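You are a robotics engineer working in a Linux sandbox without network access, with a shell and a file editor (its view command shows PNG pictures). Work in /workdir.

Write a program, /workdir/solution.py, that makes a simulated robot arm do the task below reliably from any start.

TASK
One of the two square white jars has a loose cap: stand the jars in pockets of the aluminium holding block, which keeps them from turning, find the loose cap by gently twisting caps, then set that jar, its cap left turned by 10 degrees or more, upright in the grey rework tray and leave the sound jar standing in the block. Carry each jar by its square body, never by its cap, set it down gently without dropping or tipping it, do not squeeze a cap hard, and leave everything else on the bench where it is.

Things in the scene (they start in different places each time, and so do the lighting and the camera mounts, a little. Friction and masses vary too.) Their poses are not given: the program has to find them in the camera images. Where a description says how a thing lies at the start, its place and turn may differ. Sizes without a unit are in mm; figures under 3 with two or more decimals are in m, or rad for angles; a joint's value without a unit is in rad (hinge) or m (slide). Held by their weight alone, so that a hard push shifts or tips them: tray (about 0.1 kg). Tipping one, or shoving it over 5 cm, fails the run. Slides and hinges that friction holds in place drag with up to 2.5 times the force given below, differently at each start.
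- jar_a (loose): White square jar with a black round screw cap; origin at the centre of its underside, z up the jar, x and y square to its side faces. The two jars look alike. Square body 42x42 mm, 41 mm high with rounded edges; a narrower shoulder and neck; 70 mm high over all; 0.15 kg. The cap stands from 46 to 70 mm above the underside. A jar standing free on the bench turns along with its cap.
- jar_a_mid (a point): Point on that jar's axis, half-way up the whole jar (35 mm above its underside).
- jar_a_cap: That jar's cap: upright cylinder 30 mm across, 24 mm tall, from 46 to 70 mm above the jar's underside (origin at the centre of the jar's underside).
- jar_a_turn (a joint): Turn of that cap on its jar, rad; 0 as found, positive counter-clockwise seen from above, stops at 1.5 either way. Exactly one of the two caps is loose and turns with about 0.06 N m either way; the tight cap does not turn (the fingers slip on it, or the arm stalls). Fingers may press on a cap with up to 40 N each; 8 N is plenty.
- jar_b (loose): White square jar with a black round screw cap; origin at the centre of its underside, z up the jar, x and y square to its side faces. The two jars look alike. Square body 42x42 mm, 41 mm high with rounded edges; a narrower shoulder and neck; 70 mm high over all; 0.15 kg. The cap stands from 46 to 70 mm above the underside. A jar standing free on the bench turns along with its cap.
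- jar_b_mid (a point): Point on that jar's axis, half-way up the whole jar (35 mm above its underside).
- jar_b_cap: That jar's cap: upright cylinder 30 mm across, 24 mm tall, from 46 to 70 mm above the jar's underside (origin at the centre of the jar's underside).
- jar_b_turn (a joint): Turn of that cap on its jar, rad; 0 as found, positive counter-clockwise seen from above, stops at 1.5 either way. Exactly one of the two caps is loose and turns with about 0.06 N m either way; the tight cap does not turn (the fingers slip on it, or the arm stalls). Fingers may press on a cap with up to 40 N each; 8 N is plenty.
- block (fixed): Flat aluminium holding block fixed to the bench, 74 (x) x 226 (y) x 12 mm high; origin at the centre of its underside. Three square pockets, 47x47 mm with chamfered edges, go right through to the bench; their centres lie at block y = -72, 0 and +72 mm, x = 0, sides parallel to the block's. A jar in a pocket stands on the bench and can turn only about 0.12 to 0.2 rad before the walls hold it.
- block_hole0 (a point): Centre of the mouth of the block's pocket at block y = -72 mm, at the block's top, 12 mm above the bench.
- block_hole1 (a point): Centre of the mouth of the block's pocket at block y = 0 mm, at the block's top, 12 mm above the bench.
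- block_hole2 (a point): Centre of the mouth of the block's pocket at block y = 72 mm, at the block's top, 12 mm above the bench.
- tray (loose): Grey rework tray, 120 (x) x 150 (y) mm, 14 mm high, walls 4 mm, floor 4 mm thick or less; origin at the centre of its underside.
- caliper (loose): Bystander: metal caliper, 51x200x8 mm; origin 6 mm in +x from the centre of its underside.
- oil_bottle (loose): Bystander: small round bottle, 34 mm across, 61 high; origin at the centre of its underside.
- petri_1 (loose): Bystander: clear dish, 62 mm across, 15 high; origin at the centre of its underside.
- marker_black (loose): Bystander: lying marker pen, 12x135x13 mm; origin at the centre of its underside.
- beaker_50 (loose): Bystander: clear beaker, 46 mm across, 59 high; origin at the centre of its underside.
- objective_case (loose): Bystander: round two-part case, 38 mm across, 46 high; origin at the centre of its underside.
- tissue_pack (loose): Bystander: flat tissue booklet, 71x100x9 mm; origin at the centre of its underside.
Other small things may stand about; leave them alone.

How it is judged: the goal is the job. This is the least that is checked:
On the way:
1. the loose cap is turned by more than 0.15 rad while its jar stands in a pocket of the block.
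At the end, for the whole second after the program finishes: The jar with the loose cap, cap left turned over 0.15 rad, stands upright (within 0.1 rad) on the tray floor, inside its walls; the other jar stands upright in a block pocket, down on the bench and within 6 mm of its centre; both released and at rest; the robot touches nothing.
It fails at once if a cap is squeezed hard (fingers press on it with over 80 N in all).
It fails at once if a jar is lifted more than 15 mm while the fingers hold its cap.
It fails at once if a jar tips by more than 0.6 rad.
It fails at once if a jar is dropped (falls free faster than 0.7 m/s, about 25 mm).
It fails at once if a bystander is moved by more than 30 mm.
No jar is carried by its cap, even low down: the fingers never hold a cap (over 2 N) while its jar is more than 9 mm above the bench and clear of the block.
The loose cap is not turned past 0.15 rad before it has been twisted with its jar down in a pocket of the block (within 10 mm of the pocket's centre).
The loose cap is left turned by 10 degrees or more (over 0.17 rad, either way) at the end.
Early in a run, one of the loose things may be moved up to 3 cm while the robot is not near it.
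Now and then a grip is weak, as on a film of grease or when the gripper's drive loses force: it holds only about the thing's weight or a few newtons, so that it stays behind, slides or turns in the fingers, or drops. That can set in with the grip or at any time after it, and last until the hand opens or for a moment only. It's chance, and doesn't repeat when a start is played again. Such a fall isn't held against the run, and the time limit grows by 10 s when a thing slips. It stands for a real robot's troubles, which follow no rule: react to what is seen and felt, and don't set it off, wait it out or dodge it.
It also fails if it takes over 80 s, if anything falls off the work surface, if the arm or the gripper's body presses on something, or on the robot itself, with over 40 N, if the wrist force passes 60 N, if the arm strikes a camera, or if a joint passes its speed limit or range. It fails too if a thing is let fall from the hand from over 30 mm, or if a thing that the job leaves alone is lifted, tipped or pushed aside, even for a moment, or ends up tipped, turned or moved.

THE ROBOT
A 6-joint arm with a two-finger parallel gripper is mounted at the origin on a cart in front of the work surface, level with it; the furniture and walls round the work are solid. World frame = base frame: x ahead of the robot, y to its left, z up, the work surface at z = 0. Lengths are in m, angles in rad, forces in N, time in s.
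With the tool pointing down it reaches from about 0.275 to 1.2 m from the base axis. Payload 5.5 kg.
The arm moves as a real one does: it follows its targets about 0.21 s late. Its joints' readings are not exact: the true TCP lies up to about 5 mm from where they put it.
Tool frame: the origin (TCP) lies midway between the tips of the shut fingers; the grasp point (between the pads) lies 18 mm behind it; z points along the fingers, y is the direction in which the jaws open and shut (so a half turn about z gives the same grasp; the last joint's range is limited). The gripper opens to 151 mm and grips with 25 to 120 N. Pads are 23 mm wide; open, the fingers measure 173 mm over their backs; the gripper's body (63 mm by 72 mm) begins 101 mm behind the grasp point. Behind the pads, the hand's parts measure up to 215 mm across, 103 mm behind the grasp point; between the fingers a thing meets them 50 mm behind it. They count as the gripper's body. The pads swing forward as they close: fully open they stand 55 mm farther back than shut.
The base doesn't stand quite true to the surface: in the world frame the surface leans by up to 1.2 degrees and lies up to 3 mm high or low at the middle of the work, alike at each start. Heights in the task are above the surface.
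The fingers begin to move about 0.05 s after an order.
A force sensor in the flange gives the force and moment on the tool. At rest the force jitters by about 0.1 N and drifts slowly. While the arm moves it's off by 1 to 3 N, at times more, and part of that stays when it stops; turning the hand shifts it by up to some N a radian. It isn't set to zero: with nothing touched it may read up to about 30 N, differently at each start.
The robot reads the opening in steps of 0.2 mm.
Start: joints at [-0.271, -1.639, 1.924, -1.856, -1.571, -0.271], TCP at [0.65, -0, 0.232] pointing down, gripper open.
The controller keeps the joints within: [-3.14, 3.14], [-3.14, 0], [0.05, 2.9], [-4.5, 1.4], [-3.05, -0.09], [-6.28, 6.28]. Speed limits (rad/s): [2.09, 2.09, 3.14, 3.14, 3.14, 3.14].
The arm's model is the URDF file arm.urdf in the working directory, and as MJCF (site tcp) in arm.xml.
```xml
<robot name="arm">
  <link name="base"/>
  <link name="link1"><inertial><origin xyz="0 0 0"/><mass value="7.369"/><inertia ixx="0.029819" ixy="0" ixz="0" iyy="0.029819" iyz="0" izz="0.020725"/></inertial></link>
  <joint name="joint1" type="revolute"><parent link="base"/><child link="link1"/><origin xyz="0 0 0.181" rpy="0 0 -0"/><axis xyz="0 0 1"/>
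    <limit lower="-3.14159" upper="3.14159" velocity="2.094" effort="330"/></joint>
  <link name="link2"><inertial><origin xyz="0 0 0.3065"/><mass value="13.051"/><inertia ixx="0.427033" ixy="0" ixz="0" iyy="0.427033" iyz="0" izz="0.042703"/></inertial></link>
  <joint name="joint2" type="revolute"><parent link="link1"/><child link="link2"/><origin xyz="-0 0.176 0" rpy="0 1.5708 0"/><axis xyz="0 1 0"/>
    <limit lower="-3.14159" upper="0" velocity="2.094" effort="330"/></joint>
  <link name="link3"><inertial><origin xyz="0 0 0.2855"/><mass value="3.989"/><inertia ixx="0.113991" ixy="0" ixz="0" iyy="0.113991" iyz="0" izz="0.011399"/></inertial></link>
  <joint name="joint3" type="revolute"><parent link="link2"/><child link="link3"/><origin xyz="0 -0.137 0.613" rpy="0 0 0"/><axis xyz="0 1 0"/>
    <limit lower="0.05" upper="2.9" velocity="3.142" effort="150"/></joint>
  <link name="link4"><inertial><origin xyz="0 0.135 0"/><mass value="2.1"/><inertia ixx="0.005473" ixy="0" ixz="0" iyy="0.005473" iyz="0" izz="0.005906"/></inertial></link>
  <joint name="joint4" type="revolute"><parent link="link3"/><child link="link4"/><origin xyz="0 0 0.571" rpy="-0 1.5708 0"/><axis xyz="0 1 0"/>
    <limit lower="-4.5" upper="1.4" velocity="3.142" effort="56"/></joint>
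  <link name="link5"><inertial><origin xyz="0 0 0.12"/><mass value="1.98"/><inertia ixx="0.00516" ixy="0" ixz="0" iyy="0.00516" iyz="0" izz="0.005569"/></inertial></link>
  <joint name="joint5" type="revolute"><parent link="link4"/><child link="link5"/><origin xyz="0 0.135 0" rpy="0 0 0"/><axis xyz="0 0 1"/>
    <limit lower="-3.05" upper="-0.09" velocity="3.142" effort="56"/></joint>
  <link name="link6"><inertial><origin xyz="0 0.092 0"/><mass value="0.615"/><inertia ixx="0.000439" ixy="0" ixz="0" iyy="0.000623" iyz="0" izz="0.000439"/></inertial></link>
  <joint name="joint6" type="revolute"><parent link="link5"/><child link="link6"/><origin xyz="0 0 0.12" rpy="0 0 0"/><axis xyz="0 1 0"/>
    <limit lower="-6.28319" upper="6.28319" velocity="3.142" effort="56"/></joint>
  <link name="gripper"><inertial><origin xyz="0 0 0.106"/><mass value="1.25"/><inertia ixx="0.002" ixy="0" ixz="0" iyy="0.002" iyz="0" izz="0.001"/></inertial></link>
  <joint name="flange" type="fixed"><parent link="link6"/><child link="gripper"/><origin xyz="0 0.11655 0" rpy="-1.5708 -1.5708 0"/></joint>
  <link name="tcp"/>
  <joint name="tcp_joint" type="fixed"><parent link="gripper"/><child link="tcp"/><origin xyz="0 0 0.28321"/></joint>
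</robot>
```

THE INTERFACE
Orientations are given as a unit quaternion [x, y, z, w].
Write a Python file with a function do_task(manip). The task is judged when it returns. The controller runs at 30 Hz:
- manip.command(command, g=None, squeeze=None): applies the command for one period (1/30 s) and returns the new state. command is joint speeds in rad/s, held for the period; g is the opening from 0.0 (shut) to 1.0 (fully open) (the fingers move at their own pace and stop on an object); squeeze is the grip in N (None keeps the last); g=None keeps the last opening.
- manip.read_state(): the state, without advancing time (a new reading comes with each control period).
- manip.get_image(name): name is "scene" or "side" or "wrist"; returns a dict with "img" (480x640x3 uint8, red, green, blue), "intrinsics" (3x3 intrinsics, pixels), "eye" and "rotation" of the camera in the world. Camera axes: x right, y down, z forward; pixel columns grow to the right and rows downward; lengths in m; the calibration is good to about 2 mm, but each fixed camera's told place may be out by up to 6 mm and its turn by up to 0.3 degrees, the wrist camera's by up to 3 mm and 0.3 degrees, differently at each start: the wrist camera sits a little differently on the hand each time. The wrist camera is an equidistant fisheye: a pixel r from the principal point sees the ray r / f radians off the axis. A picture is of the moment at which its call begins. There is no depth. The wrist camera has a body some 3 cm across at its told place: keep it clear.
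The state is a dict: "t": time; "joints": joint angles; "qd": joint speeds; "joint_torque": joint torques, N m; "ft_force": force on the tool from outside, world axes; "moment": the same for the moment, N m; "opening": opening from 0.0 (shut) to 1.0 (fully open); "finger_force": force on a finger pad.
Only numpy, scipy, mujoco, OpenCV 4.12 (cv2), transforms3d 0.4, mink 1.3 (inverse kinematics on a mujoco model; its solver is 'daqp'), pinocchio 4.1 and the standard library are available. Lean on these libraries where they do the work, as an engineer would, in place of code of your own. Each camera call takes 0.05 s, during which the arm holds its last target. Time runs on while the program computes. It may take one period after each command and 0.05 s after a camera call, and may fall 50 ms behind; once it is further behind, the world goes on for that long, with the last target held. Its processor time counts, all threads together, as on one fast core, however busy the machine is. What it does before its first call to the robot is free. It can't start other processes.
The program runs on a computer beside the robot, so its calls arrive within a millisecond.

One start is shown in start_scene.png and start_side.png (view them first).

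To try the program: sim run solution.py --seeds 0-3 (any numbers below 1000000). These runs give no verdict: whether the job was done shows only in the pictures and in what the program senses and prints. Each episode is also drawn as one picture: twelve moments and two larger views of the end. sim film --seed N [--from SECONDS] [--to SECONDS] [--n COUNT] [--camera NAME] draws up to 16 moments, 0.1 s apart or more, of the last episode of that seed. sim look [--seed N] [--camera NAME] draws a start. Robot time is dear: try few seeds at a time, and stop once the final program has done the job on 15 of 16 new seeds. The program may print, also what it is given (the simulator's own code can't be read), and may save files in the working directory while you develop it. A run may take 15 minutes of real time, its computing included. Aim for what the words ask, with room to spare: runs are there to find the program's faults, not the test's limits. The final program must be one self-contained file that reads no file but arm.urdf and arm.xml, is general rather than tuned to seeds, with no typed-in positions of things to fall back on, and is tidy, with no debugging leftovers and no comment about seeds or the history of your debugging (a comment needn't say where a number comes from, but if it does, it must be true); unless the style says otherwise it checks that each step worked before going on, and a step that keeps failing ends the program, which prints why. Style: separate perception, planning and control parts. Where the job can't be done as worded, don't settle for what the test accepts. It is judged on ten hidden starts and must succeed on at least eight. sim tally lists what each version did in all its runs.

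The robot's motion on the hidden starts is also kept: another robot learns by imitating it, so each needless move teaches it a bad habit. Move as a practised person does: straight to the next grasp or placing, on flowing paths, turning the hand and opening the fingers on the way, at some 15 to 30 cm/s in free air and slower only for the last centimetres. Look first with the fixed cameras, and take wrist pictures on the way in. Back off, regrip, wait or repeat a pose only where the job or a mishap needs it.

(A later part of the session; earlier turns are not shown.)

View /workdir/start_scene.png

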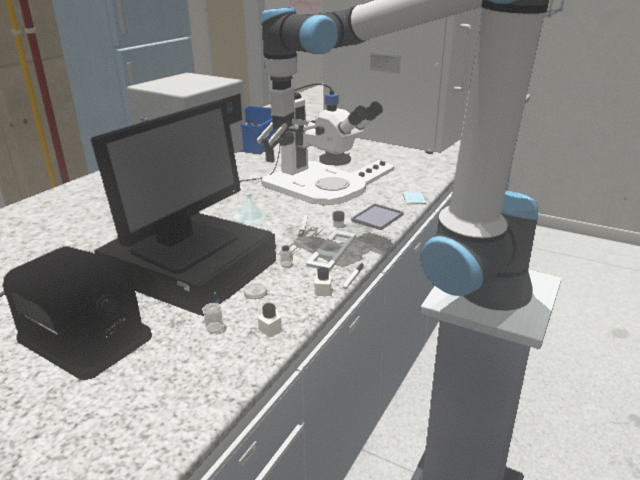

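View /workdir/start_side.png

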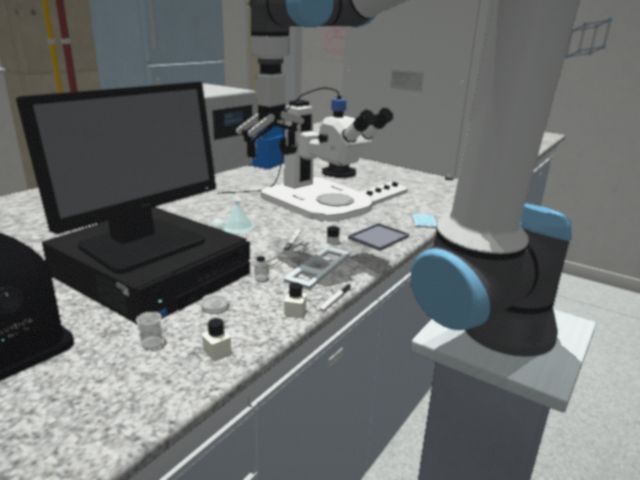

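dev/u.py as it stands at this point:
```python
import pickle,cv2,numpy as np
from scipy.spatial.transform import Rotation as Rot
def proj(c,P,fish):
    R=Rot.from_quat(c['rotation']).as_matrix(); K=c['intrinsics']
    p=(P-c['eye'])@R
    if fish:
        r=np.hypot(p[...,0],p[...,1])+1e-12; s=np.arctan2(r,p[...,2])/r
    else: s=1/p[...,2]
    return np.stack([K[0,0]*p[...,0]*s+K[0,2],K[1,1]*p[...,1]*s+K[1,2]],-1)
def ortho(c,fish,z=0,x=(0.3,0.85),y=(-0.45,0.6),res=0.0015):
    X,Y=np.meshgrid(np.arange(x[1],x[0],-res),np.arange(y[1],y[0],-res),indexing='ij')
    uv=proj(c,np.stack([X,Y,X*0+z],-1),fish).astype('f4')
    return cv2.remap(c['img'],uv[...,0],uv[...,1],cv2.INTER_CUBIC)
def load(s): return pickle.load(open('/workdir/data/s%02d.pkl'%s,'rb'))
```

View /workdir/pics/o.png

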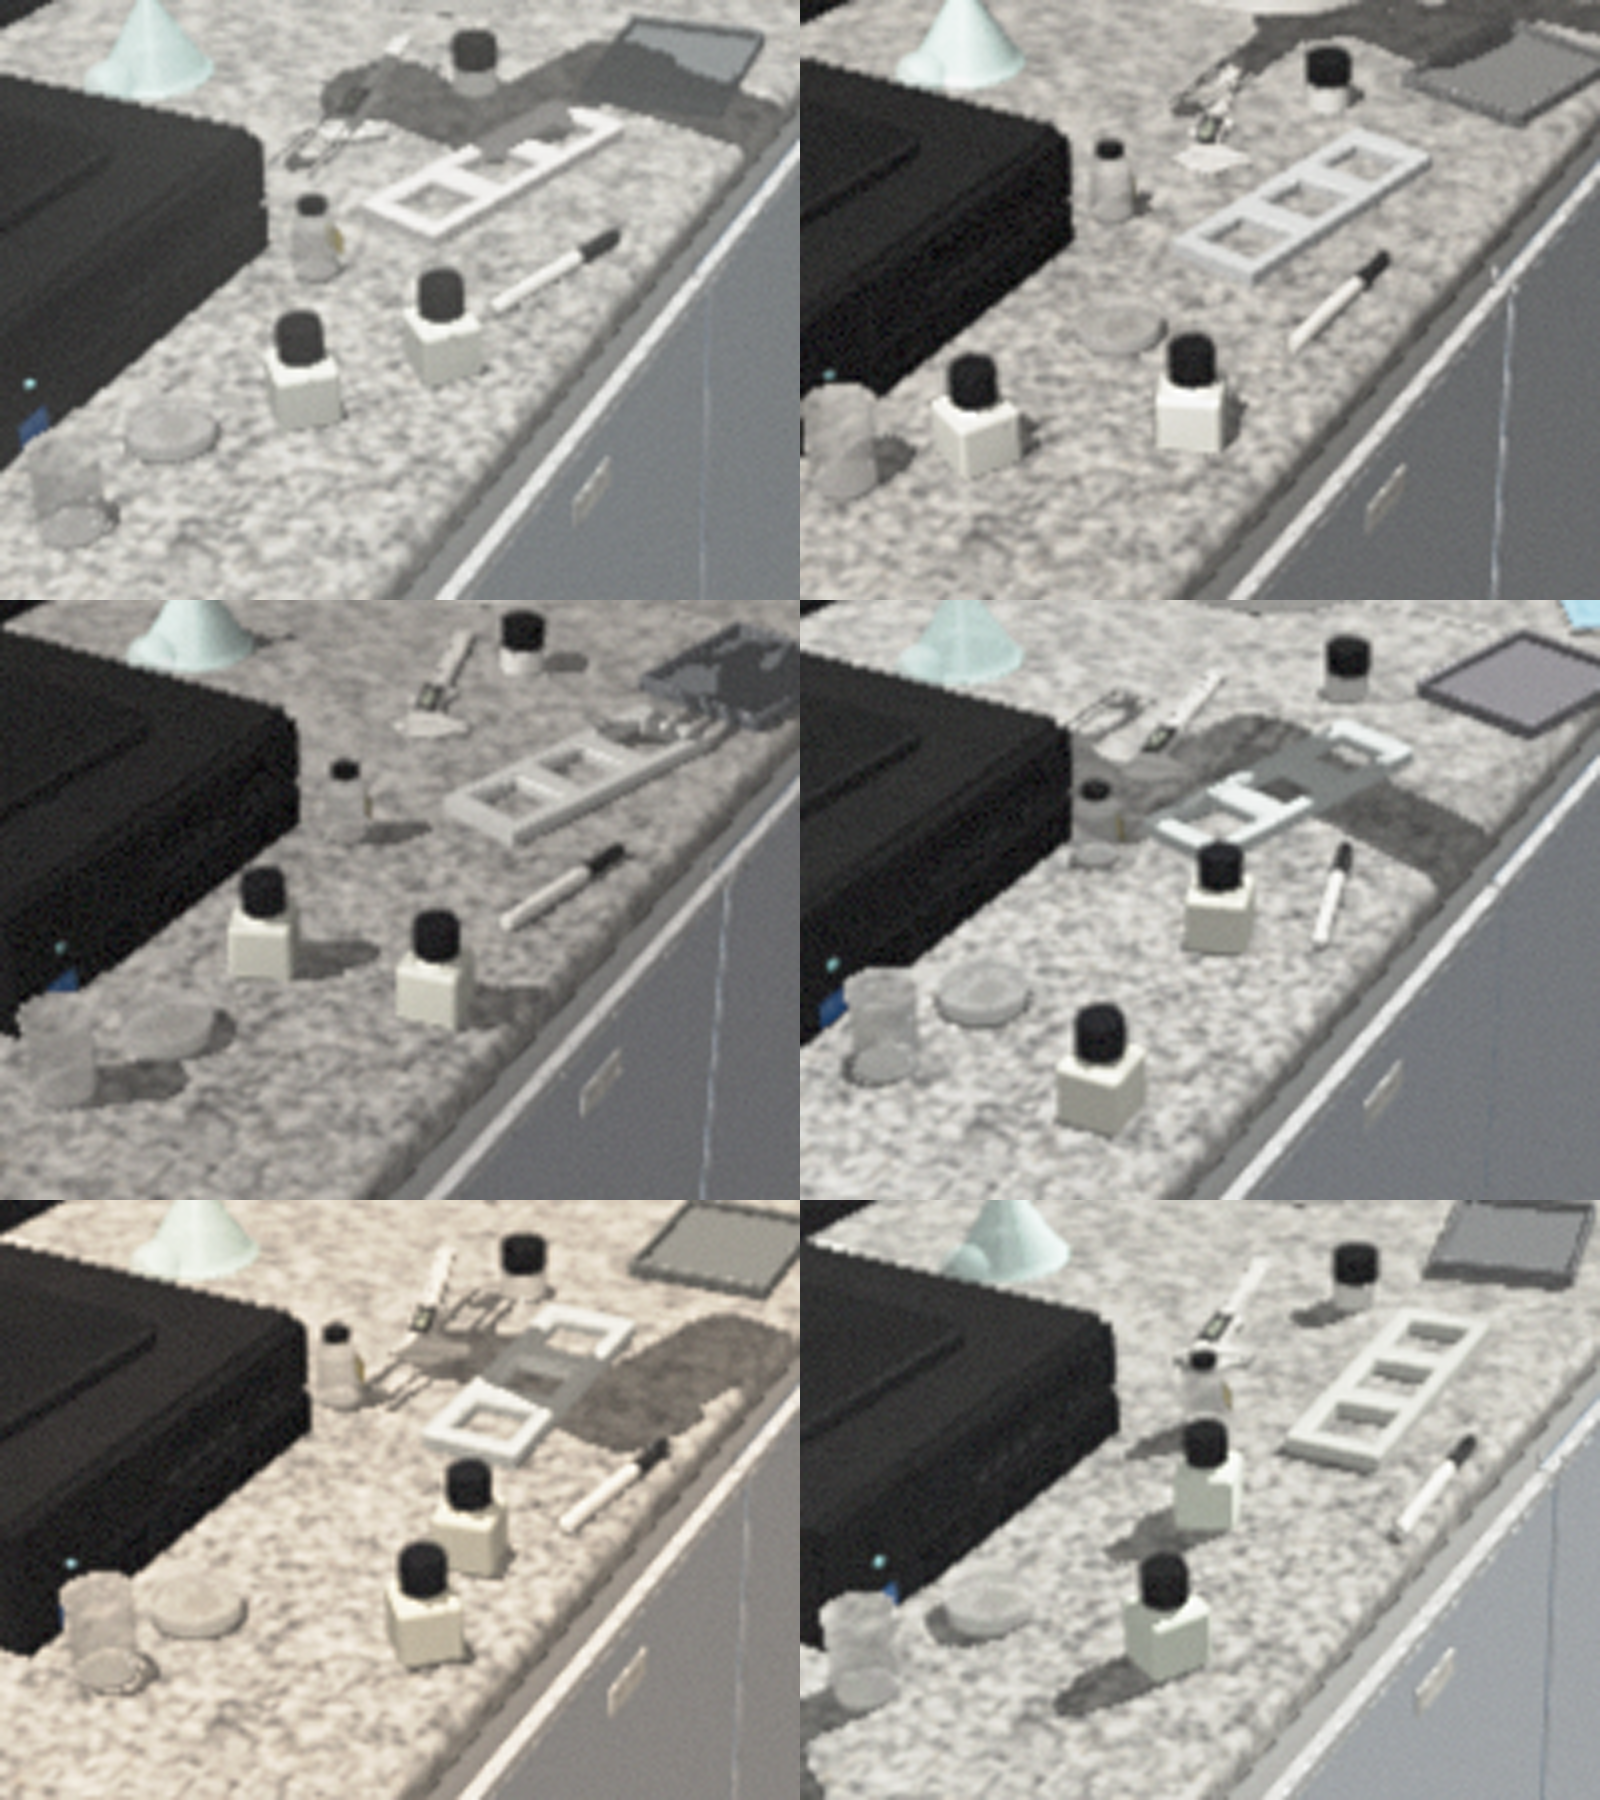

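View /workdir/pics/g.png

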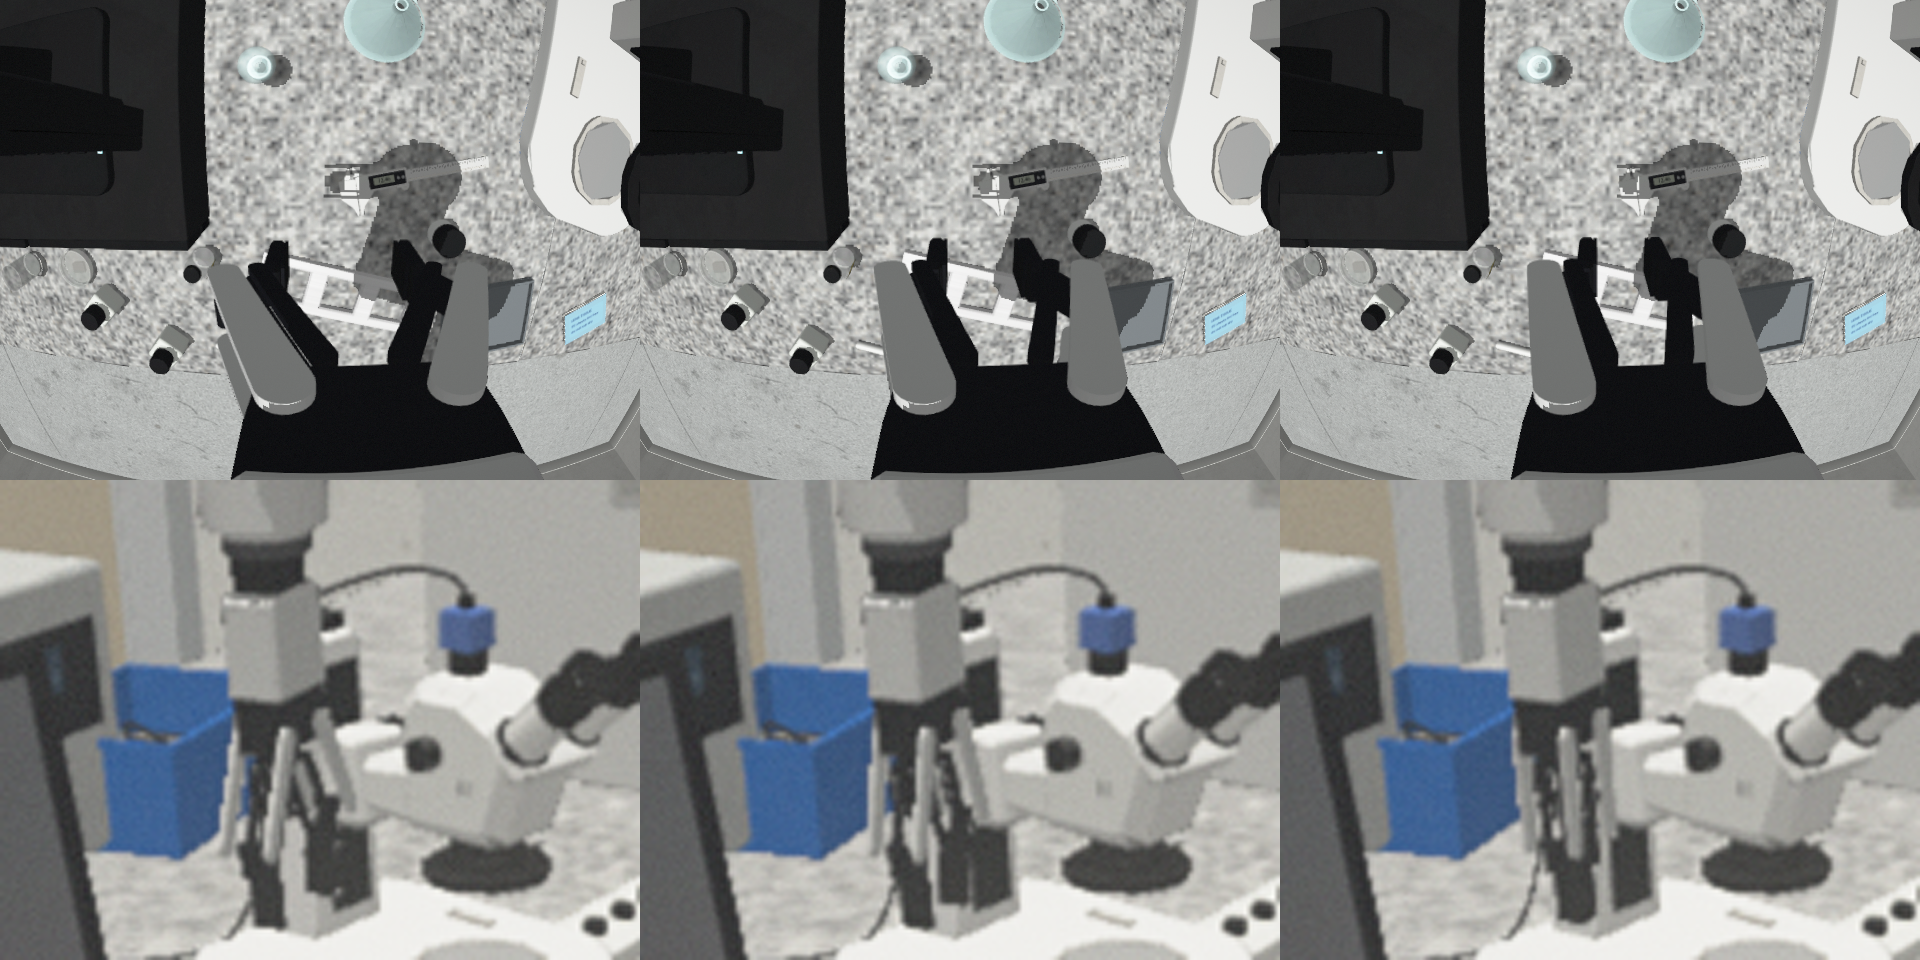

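```bash
cd /workdir/dev; python - <<'E'
from u import *
import mujoco
np.set_printoptions(precision=4,suppress=True,linewidth=200)
log,ims=pickle.load(open('../data/probe.pkl','rb'))
m=mujoco.MjModel.from_xml_path('../arm.xml'); d=mujoco.MjData(m); d.qpos[:]=log[-1][0]['joints']; mujoco.mj_kinematics(m,d)
p=d.site_xpos[0];R=d.site_xmat[0].reshape(3,3); print(p,R)
c=ims[0][0]; print(R.T@(c['eye']-p), R.T@Rot.from_quat(c['rotation']).as_matrix())
out=[]
for k,w in enumerate((.065,.042,.030,0)):
    c=ims[k][0]; im=(255*(c['img'][215:375,235:455]/255.)**.5).astype('u1'); im=cv2.resize(im,None,fx=4,fy=4,interpolation=cv2.INTER_CUBIC)
    back=.08-np.sqrt(.0064-w*w/4)
    for sy in (-1,1):
      for sx in (-1,1):
        for zz in (0,.036):
          uv=proj(c,p+R@np.array([sx*.0115,sy*w/2,-back-zz]),True)
          cv2.circle(im,tuple(int(v) for v in (uv-[235,215]+.5)*4),3,(255,0,0),-1)
    out.append(im)
cv2.imwrite('../pics/o.png',np.vstack([np.hstack(out[:2]),np.hstack(out[2:])])[...,::-1])
E
```

View /workdir/pics/o.png

```text
[ 0.65  -0.     0.232] [[ 1.  0. -0.]
 [ 0. -1. -0.]
 [-0.  0. -1.]]
[ 0.0873 -0.014  -0.2231] [[-0.0014 -0.9472 -0.3207]
 [ 1.     -0.001  -0.0013]
 [ 0.0009 -0.3207  0.9472]]
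```

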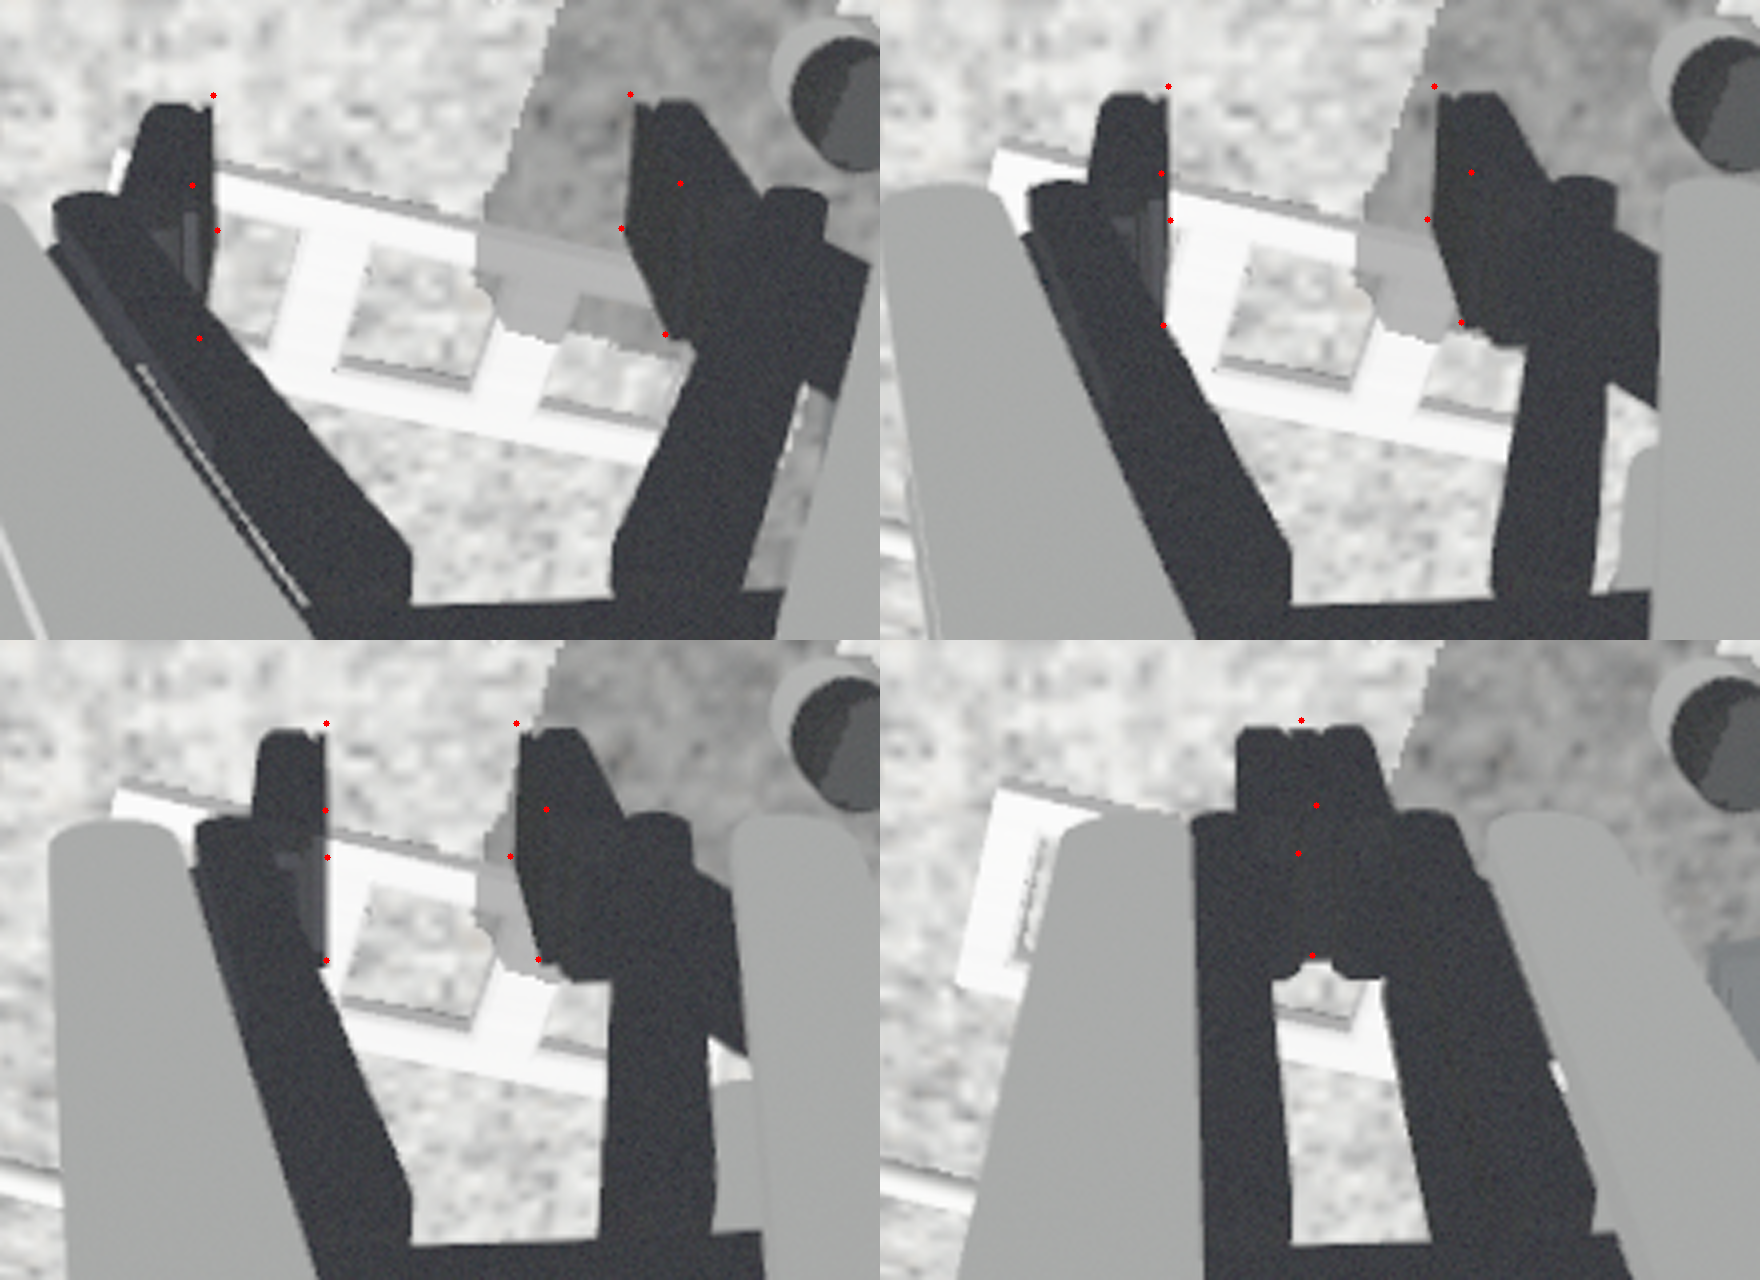

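```bash
cd /workdir/dev; cat > c1.py <<'E'
from u import *
import time
cv2.setNumThreads(1)
RES=.003
xs=np.arange(.30,.76,RES); ys=np.arange(-.5,.55,RES)
X,Y=np.meshgrid(xs,ys,indexing='ij')
def lum(c): return np.log(cv2.cvtColor(c['img'],cv2.COLOR_RGB2GRAY).astype('f4')+20)
def field(c,fish,z):
    uv=proj(c,np.stack([X,Y,X*0+z],-1),fish).astype('f4')
    o=cv2.remap(lum(c),uv[...,0],uv[...,1],cv2.INTER_LINEAR,borderMode=cv2.BORDER_REPLICATE)
    gx=cv2.Sobel(o,-1,0,1)/8; gy=cv2.Sobel(o,-1,1,0)/8
    n=np.hypot(gx,gy)+.03
    return gx/n,gy/n
def rect(cx,cy,a,b,s):
    P=[];N=[]
    for (nx,ny),h,l in (((1,0),a,b),((-1,0),a,b),((0,1),b,a),((0,-1),b,a)):
        for t in np.arange(-l+.003,l-.002,.006):
            P.append((cx+nx*h-ny*t,cy+ny*h+nx*t));N.append((nx*s,ny*s))
    return np.array(P),np.array(N)
def cat(l): return np.vstack([a for a,b in l]),np.vstack([b for a,b in l])
BL=cat([rect(0,0,.037,.113,-1)]+[rect(0,y,.0235,.0235,1) for y in (-.072,0,.072)])
TR=cat([rect(0,0,.063,.078,1),rect(0,0,.053,.068,-.5)])
def scan(G,M):
    out=[]
    for a in np.arange(-np.pi/2,np.pi/2,np.pi/45):
        R=np.array([[np.cos(a),-np.sin(a)],[np.sin(a),np.cos(a)]])
        ij=np.round(M[0]@R.T/RES).astype(int)+42; n=M[1]@R.T
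        S=0
        for k in (0,1):
            K=np.zeros((85,85),'f4'); np.add.at(K,(ij[:,0],ij[:,1]),n[:,k]/len(n))
            S=S+cv2.filter2D(G[k],-1,K,borderType=cv2.BORDER_CONSTANT)
        out.append(cv2.dilate(S,np.ones((5,5))))
    return np.array(out)
def best(S):
    k,i,j=np.unravel_index(S.argmax(),S.shape); m=S.max(0).copy(); m[np.hypot(X-xs[i],Y-ys[j])<.03]=0
    return '%.3f %6.3f %4d %.2f/%.2f'%(xs[i],ys[j],k*4-90,S.max(),m.max())
for s in range(24):
    d=load(s); t=time.time()
    G={n:field(d[n],n=='wrist',.01) for n in ('scene','side','wrist')}
    r=[]
    for M in (BL,TR):
        S={n:scan(G[n],M) for n in G}
        r+=[best(S['scene']),best(S['scene']+S['side']),best(S['wrist'])] if M is BL else [best(S['scene']),best(S['scene']+S['side'])]
    print(s,' | '.join(r))
E
python c1.py
```

```text
0 0.480 -0.017  -14 0.60/0.38 | 0.480 -0.005  -14 1.19/0.76 | 0.492 -0.023  -14 0.74/0.48 | 0.417 -0.224    6 0.43/0.25 | 0.417 -0.209    6 0.81/0.49
1 0.474 -0.041    2 0.40/0.38 | 0.474 -0.044    2 0.76/0.76 | 0.471  0.016    2 0.59/0.42 | 0.438 -0.194   -2 0.58/0.33 | 0.438 -0.197   -2 1.09/0.61
2 0.462  0.037  -10 0.63/0.47 | 0.471  0.037  -10 1.23/0.91 | 0.471  0.016  -10 0.79/0.47 | 0.405 -0.224  -14 0.42/0.28 | 0.414 -0.224  -14 0.79/0.51
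3 0.486  0.025    6 0.62/0.50 | 0.486  0.025    6 1.20/1.02 | 0.480  0.031    6 0.59/0.40 | 0.399 -0.269  -10 0.58/0.34 | 0.399 -0.269  -10 1.08/0.53
4 0.489 -0.005  -10 0.49/0.37 | 0.489  0.004  -10 0.91/0.68 | 0.489 -0.005  -10 0.57/0.41 | 0.459 -0.314  -10 0.60/0.30 | 0.459 -0.302  -10 1.05/0.54
5 0.522  0.052   -6 0.67/0.48 | 0.522  0.052   -6 1.29/0.92 | 0.519  0.055   -6 0.64/0.47 | 0.399 -0.269  -14 0.59/0.34 | 0.399 -0.263  -14 1.13/0.53
6 0.450 -0.002    2 0.52/0.36 | 0.450 -0.002    2 1.04/0.72 | 0.444 -0.002    2 0.57/0.32 | 0.465 -0.239   -6 0.58/0.28 | 0.465 -0.239   -6 1.11/0.50
7 0.459 -0.002  -10 0.55/0.38 | 0.471 -0.002  -10 1.06/0.72 | 0.471 -0.008   -6 0.65/0.52 | 0.405 -0.215   10 0.56/0.28 | 0.417 -0.215   10 1.10/0.54
8 0.456  0.025    6 0.64/0.47 | 0.456  0.025    6 1.34/0.97 | 0.447  0.037    6 0.52/0.36 | 0.411 -0.332   -2 0.56/0.34 | 0.411 -0.332   -2 1.05/0.58
9 0.471  0.037    6 0.63/0.45 | 0.471  0.049    6 1.19/0.88 | 0.480  0.028    6 0.70/0.53 | 0.444 -0.275   10 0.57/0.31 | 0.444 -0.260   10 1.03/0.58
10 0.489  0.037  -10 0.39/0.33 | 0.489  0.049  -10 0.74/0.55 | 0.495  0.040   -6 0.65/0.46 | 0.405 -0.245   10 0.47/0.26 | 0.405 -0.233   10 0.90/0.48
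11 0.444 -0.026  -18 0.53/0.44 | 0.459 -0.026  -18 0.97/0.72 | 0.447 -0.029  -18 0.56/0.48 | 0.393 -0.236  -10 0.37/0.27 | 0.405 -0.236  -10 0.66/0.46
12 0.507  0.034  -10 0.52/0.46 | 0.510  0.043  -10 0.97/0.81 | 0.510  0.043  -10 0.66/0.41 | 0.453 -0.230  -10 0.60/0.30 | 0.453 -0.218  -10 1.19/0.58
13 0.489  0.007  -18 0.50/0.37 | 0.489  0.013  -18 0.94/0.71 | 0.495  0.010  -14 0.63/0.45 | 0.387 -0.242  -14 0.58/0.30 | 0.387 -0.233  -14 1.10/0.55
14 0.552  0.037   14 0.43/0.32 | 0.552  0.037   14 0.84/0.63 | 0.552  0.031   14 0.69/0.38 | 0.483 -0.200    6 0.51/0.27 | 0.483 -0.200    6 1.01/0.49
15 0.504  0.076   -6 0.50/0.35 | 0.507  0.076   -6 0.97/0.66 | 0.513  0.076   -2 0.59/0.42 | 0.399 -0.299   -6 0.60/0.33 | 0.402 -0.299   -6 1.14/0.61
16 0.492 -0.017  -14 0.65/0.50 | 0.504 -0.023  -14 1.05/0.80 | 0.498 -0.032  -14 0.65/0.44 | 0.414 -0.236   10 0.58/0.31 | 0.423 -0.236   10 0.89/0.82
17 0.486  0.016    2 0.45/0.32 | 0.486  0.016    2 0.87/0.64 | 0.483  0.013    2 0.76/0.42 | 0.441 -0.251    2 0.58/0.31 | 0.441 -0.254    2 1.09/0.57
18 0.516  0.085   -2 0.67/0.43 | 0.519  0.085   -2 1.34/0.89 | 0.522  0.082   -2 0.72/0.54 | 0.420 -0.224    2 0.56/0.28 | 0.423 -0.224    2 1.09/0.53
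19 0.477  0.040  -10 0.51/0.42 | 0.483  0.043  -14 0.96/0.79 | 0.483  0.040  -10 0.77/0.51 | 0.444 -0.278    2 0.57/0.29 | 0.447 -0.275    2 1.06/0.55
20 0.444 -0.017    2 0.65/0.48 | 0.453 -0.011    2 1.29/0.94 | 0.447 -0.005    2 0.64/0.46 | 0.456 -0.281   14 0.43/0.28 | 0.465 -0.275   14 0.83/0.48
21 0.438 -0.041  -26 0.59/0.45 | 0.435 -0.029  -26 1.10/0.86 | 0.438 -0.038  -22 0.55/0.40 | 0.444 -0.290  -10 0.61/0.29 | 0.441 -0.275  -10 0.98/0.54
22 0.414 -0.014    2 0.65/0.48 | 0.423 -0.014    2 1.28/0.94 | 0.432 -0.026    2 0.49/0.35 | 0.396 -0.224   10 0.51/0.33 | 0.402 -0.224   10 0.99/0.56
23 0.516  0.007  -10 0.55/0.43 | 0.519  0.010  -10 1.10/0.85 | 0.519  0.001  -10 0.82/0.57 | 0.453 -0.233  -10 0.44/0.30 | 0.453 -0.230  -10 0.81/0.58
```

```bash
cd /workdir/dev; cat > c2.py <<'E'
from u import *
import time
cv2.setNumThreads(1)
def lum(c): return np.log(cv2.cvtColor(c['img'],cv2.COLOR_RGB2GRAY).astype('f4')+20)
def samp(I,uv):
    sh=uv.shape[:-1]; uv=uv.reshape(-1,sh[-1],2).astype('f4')
    return cv2.remap(I,uv,None,cv2.INTER_LINEAR,borderMode=cv2.BORDER_REPLICATE).reshape(sh)
def score(c,L,rough,XY):
    t=c['eye'][:2]-XY; t/=np.linalg.norm(t,axis=1)[:,None]; u=t[:,::-1]*[1,-1]
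    def at(I,pts):
        pts=np.array(pts)/1000
        P=np.zeros((len(XY),len(pts),3)); P[...,:2]=XY[:,None]+pts[None,:,0:1]*u[:,None]+pts[None,:,1:2]*t[:,None]; P[...,2]=pts[:,2]
        return samp(I,proj(c,P,False))
    cap=at(L,[(0,-8,70),(-10,0,68),(10,0,68),(0,15,62),(-10,10,53),(10,10,53),(0,15,51)]).max(1)
    B=[(a,18,z) for a in (-13,0,13) for z in (8,18,30)]
    body=at(L,B+[(0,21,38)]).min(1)
    fl=at(L,[(-19,0,56),(19,0,56),(0,-21,71)])
    r=np.sort(at(rough,B),1)[:,:6].mean(1)
    return body-cap, np.median(fl,1)-cap, r
res=[]
for s in range(24):
    d=load(s); c=d['scene']; t0=time.time(); L=lum(c)
    rough=cv2.blur(np.abs(L-cv2.medianBlur(L,5)),(3,3))
    X,Y=np.meshgrid(np.arange(.3,.76,.003),np.arange(-.5,.6,.003),indexing='ij'); XY=np.stack([X,Y],-1).reshape(-1,2)
    v=samp(L,proj(c,np.stack([X,Y,X*0+.058],-1),False)); XY=XY[(v<np.median(v)-.4).ravel()]
    a,b,r=score(c,L,rough,XY)
    S=np.minimum(a,b+.2)
    o=[]
    for k in range(4):
        i=S.argmax(); o.append('%.3f %6.3f S%.2f a%.2f b%.2f r%.3f'%(*XY[i],S[i],a[i],b[i],r[i])); S[np.linalg.norm(XY-XY[i],axis=1)<.04]=-9
    print(s,' | '.join(o),'%.2f'%(time.time()-t0))
E
python c2.py
```

```text
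0 0.459  0.316 S0.64 a0.64 b0.83 r0.007 | 0.402  0.238 S0.63 a0.63 b0.79 r0.011 | 0.600  0.016 S0.30 a0.30 b0.19 r0.032 | 0.543 -0.089 S0.29 a0.29 b0.67 r0.020 0.04
1 0.459  0.208 S0.85 a0.85 b0.74 r0.010 | 0.465  0.418 S0.74 a0.74 b1.07 r0.009 | 0.672 -0.059 S0.71 a0.71 b0.89 r0.037 | 0.390  0.253 S0.35 a0.38 b0.15 r0.036 0.03
2 0.399  0.325 S1.14 a1.14 b1.01 r0.004 | 0.507  0.406 S1.06 a1.06 b1.18 r0.008 | 0.504 -0.071 S1.00 a1.00 b0.88 r0.030 | 0.570 -0.101 S0.42 a0.42 b0.23 r0.021 0.03
3 0.474  0.340 S0.75 a0.75 b1.07 r0.011 | 0.402  0.289 S0.71 a0.71 b1.06 r0.011 | 0.549 -0.074 S0.40 a0.40 b1.05 r0.018 | 0.582  0.211 S0.37 a1.29 b0.17 r0.033 0.03
4 0.567 -0.080 S0.64 a0.64 b0.82 r0.025 | 0.453  0.292 S0.57 a0.57 b0.92 r0.010 | 0.450  0.385 S0.52 a0.52 b0.87 r0.008 | 0.576  0.226 S0.24 a0.95 b0.04 r0.034 0.03
5 0.402  0.241 S0.77 a0.77 b1.17 r0.011 | 0.516 -0.107 S0.72 a0.72 b0.95 r0.021 | 0.519  0.382 S0.68 a0.68 b1.23 r0.009 | 0.501 -0.068 S0.43 a0.43 b0.35 r0.020 0.03
6 0.492  0.268 S0.80 a0.80 b0.84 r0.006 | 0.420  0.397 S0.78 a0.78 b0.92 r0.006 | 0.528 -0.071 S0.62 a0.62 b0.57 r0.019 | 0.585  0.211 S0.27 a0.94 b0.07 r0.028 0.03
7 0.411  0.217 S0.57 a0.57 b1.03 r0.008 | 0.390  0.373 S0.57 a0.57 b0.95 r0.010 | 0.543 -0.080 S0.39 a0.39 b0.89 r0.030 | 0.393  0.091 S0.26 a0.35 b0.06 r0.022 0.03
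8 0.459  0.409 S0.65 a0.65 b0.93 r0.010 | 0.462  0.226 S0.59 a0.59 b0.85 r0.010 | 0.531 -0.125 S0.44 a0.44 b0.70 r0.029 | 0.591  0.409 S0.26 a0.87 b0.06 r0.023 0.02
9 0.438  0.430 S0.87 a0.87 b1.20 r0.008 | 0.396  0.268 S0.80 a0.80 b1.18 r0.010 | 0.519 -0.134 S0.76 a0.76 b0.94 r0.020 | 0.588  0.478 S0.34 a1.34 b0.14 r0.023 0.03
10 0.417  0.424 S0.72 a0.72 b0.80 r0.006 | 0.453  0.313 S0.67 a0.67 b0.82 r0.006 | 0.501 -0.122 S0.52 a0.52 b0.54 r0.028 | 0.570  0.232 S0.25 a0.47 b0.05 r0.028 0.02
11 0.519  0.310 S1.08 a1.08 b1.06 r0.006 | 0.396  0.298 S0.95 a0.95 b0.94 r0.005 | 0.552 -0.125 S0.83 a0.83 b0.85 r0.026 | 0.606  0.442 S0.30 a0.32 b0.10 r0.020 0.03
12 0.405  0.412 S0.75 a0.75 b1.26 r0.008 | 0.480  0.316 S0.59 a0.59 b1.27 r0.009 | 0.579  0.235 S0.31 a1.30 b0.11 r0.032 | 0.585  0.412 S0.31 a1.42 b0.11 r0.023 0.03
13 0.411  0.409 S0.94 a0.94 b1.24 r0.008 | 0.501 -0.119 S0.79 a0.79 b0.93 r0.033 | 0.438  0.208 S0.79 a0.79 b0.99 r0.009 | 0.582  0.481 S0.29 a1.29 b0.09 r0.032 0.03
14 0.453  0.388 S0.63 a0.63 b0.70 r0.008 | 0.453  0.232 S0.53 a0.53 b0.69 r0.007 | 0.585 -0.074 S0.48 a0.48 b0.50 r0.017 | 0.354  0.223 S0.23 a0.24 b0.03 r0.032 0.03
15 0.552 -0.122 S0.88 a0.88 b0.98 r0.022 | 0.390  0.319 S0.85 a0.85 b1.15 r0.009 | 0.444  0.364 S0.82 a0.82 b1.18 r0.011 | 0.561  0.223 S0.35 a1.00 b0.15 r0.033 0.03
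16 0.393  0.391 S0.82 a0.82 b1.17 r0.010 | 0.405  0.262 S0.75 a0.75 b0.80 r0.008 | 0.540 -0.086 S0.63 a0.63 b1.01 r0.037 | 0.579  0.496 S0.36 a1.47 b0.16 r0.024 0.03
17 0.405  0.340 S1.04 a1.04 b1.15 r0.008 | 0.426  0.244 S0.84 a0.84 b0.91 r0.009 | 0.549 -0.071 S0.74 a0.74 b0.94 r0.039 | 0.591  0.484 S0.35 a1.40 b0.15 r0.024 0.03
18 0.522  0.421 S0.75 a0.75 b0.90 r0.007 | 0.396  0.226 S0.59 a0.59 b0.73 r0.007 | 0.576  0.418 S0.44 a0.90 b0.24 r0.032 | 0.549 -0.068 S0.27 a0.27 b0.72 r0.022 0.03
19 0.498  0.424 S0.94 a0.94 b1.13 r0.007 | 0.405  0.274 S0.92 a0.92 b1.03 r0.011 | 0.513 -0.098 S0.77 a0.77 b0.96 r0.029 | 0.585  0.496 S0.28 a0.74 b0.08 r0.031 0.03
20 0.486  0.205 S0.99 a0.99 b1.12 r0.007 | 0.426  0.358 S0.93 a0.93 b1.04 r0.007 | 0.513 -0.086 S0.74 a0.74 b0.90 r0.024 | 0.621  0.424 S0.32 a1.14 b0.12 r0.024 0.03
21 0.438  0.301 S0.70 a0.70 b0.71 r0.008 | 0.546 -0.122 S0.68 a0.68 b0.96 r0.028 | 0.519  0.337 S0.59 a0.59 b0.65 r0.009 | 0.468  0.403 S0.37 a0.37 b0.21 r0.028 0.04
22 0.438  0.388 S0.69 a0.69 b0.77 r0.007 | 0.378  0.304 S0.54 a0.54 b0.79 r0.008 | 0.492 -0.089 S0.35 a0.35 b0.24 r0.022 | 0.612  0.412 S0.23 a0.87 b0.03 r0.021 0.03
23 0.558 -0.131 S0.68 a0.68 b0.58 r0.022 | 0.465  0.214 S0.61 a0.61 b0.71 r0.006 | 0.402  0.343 S0.53 a0.53 b0.74 r0.004 | 0.582  0.490 S0.26 a0.73 b0.06 r0.034 0.02
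```

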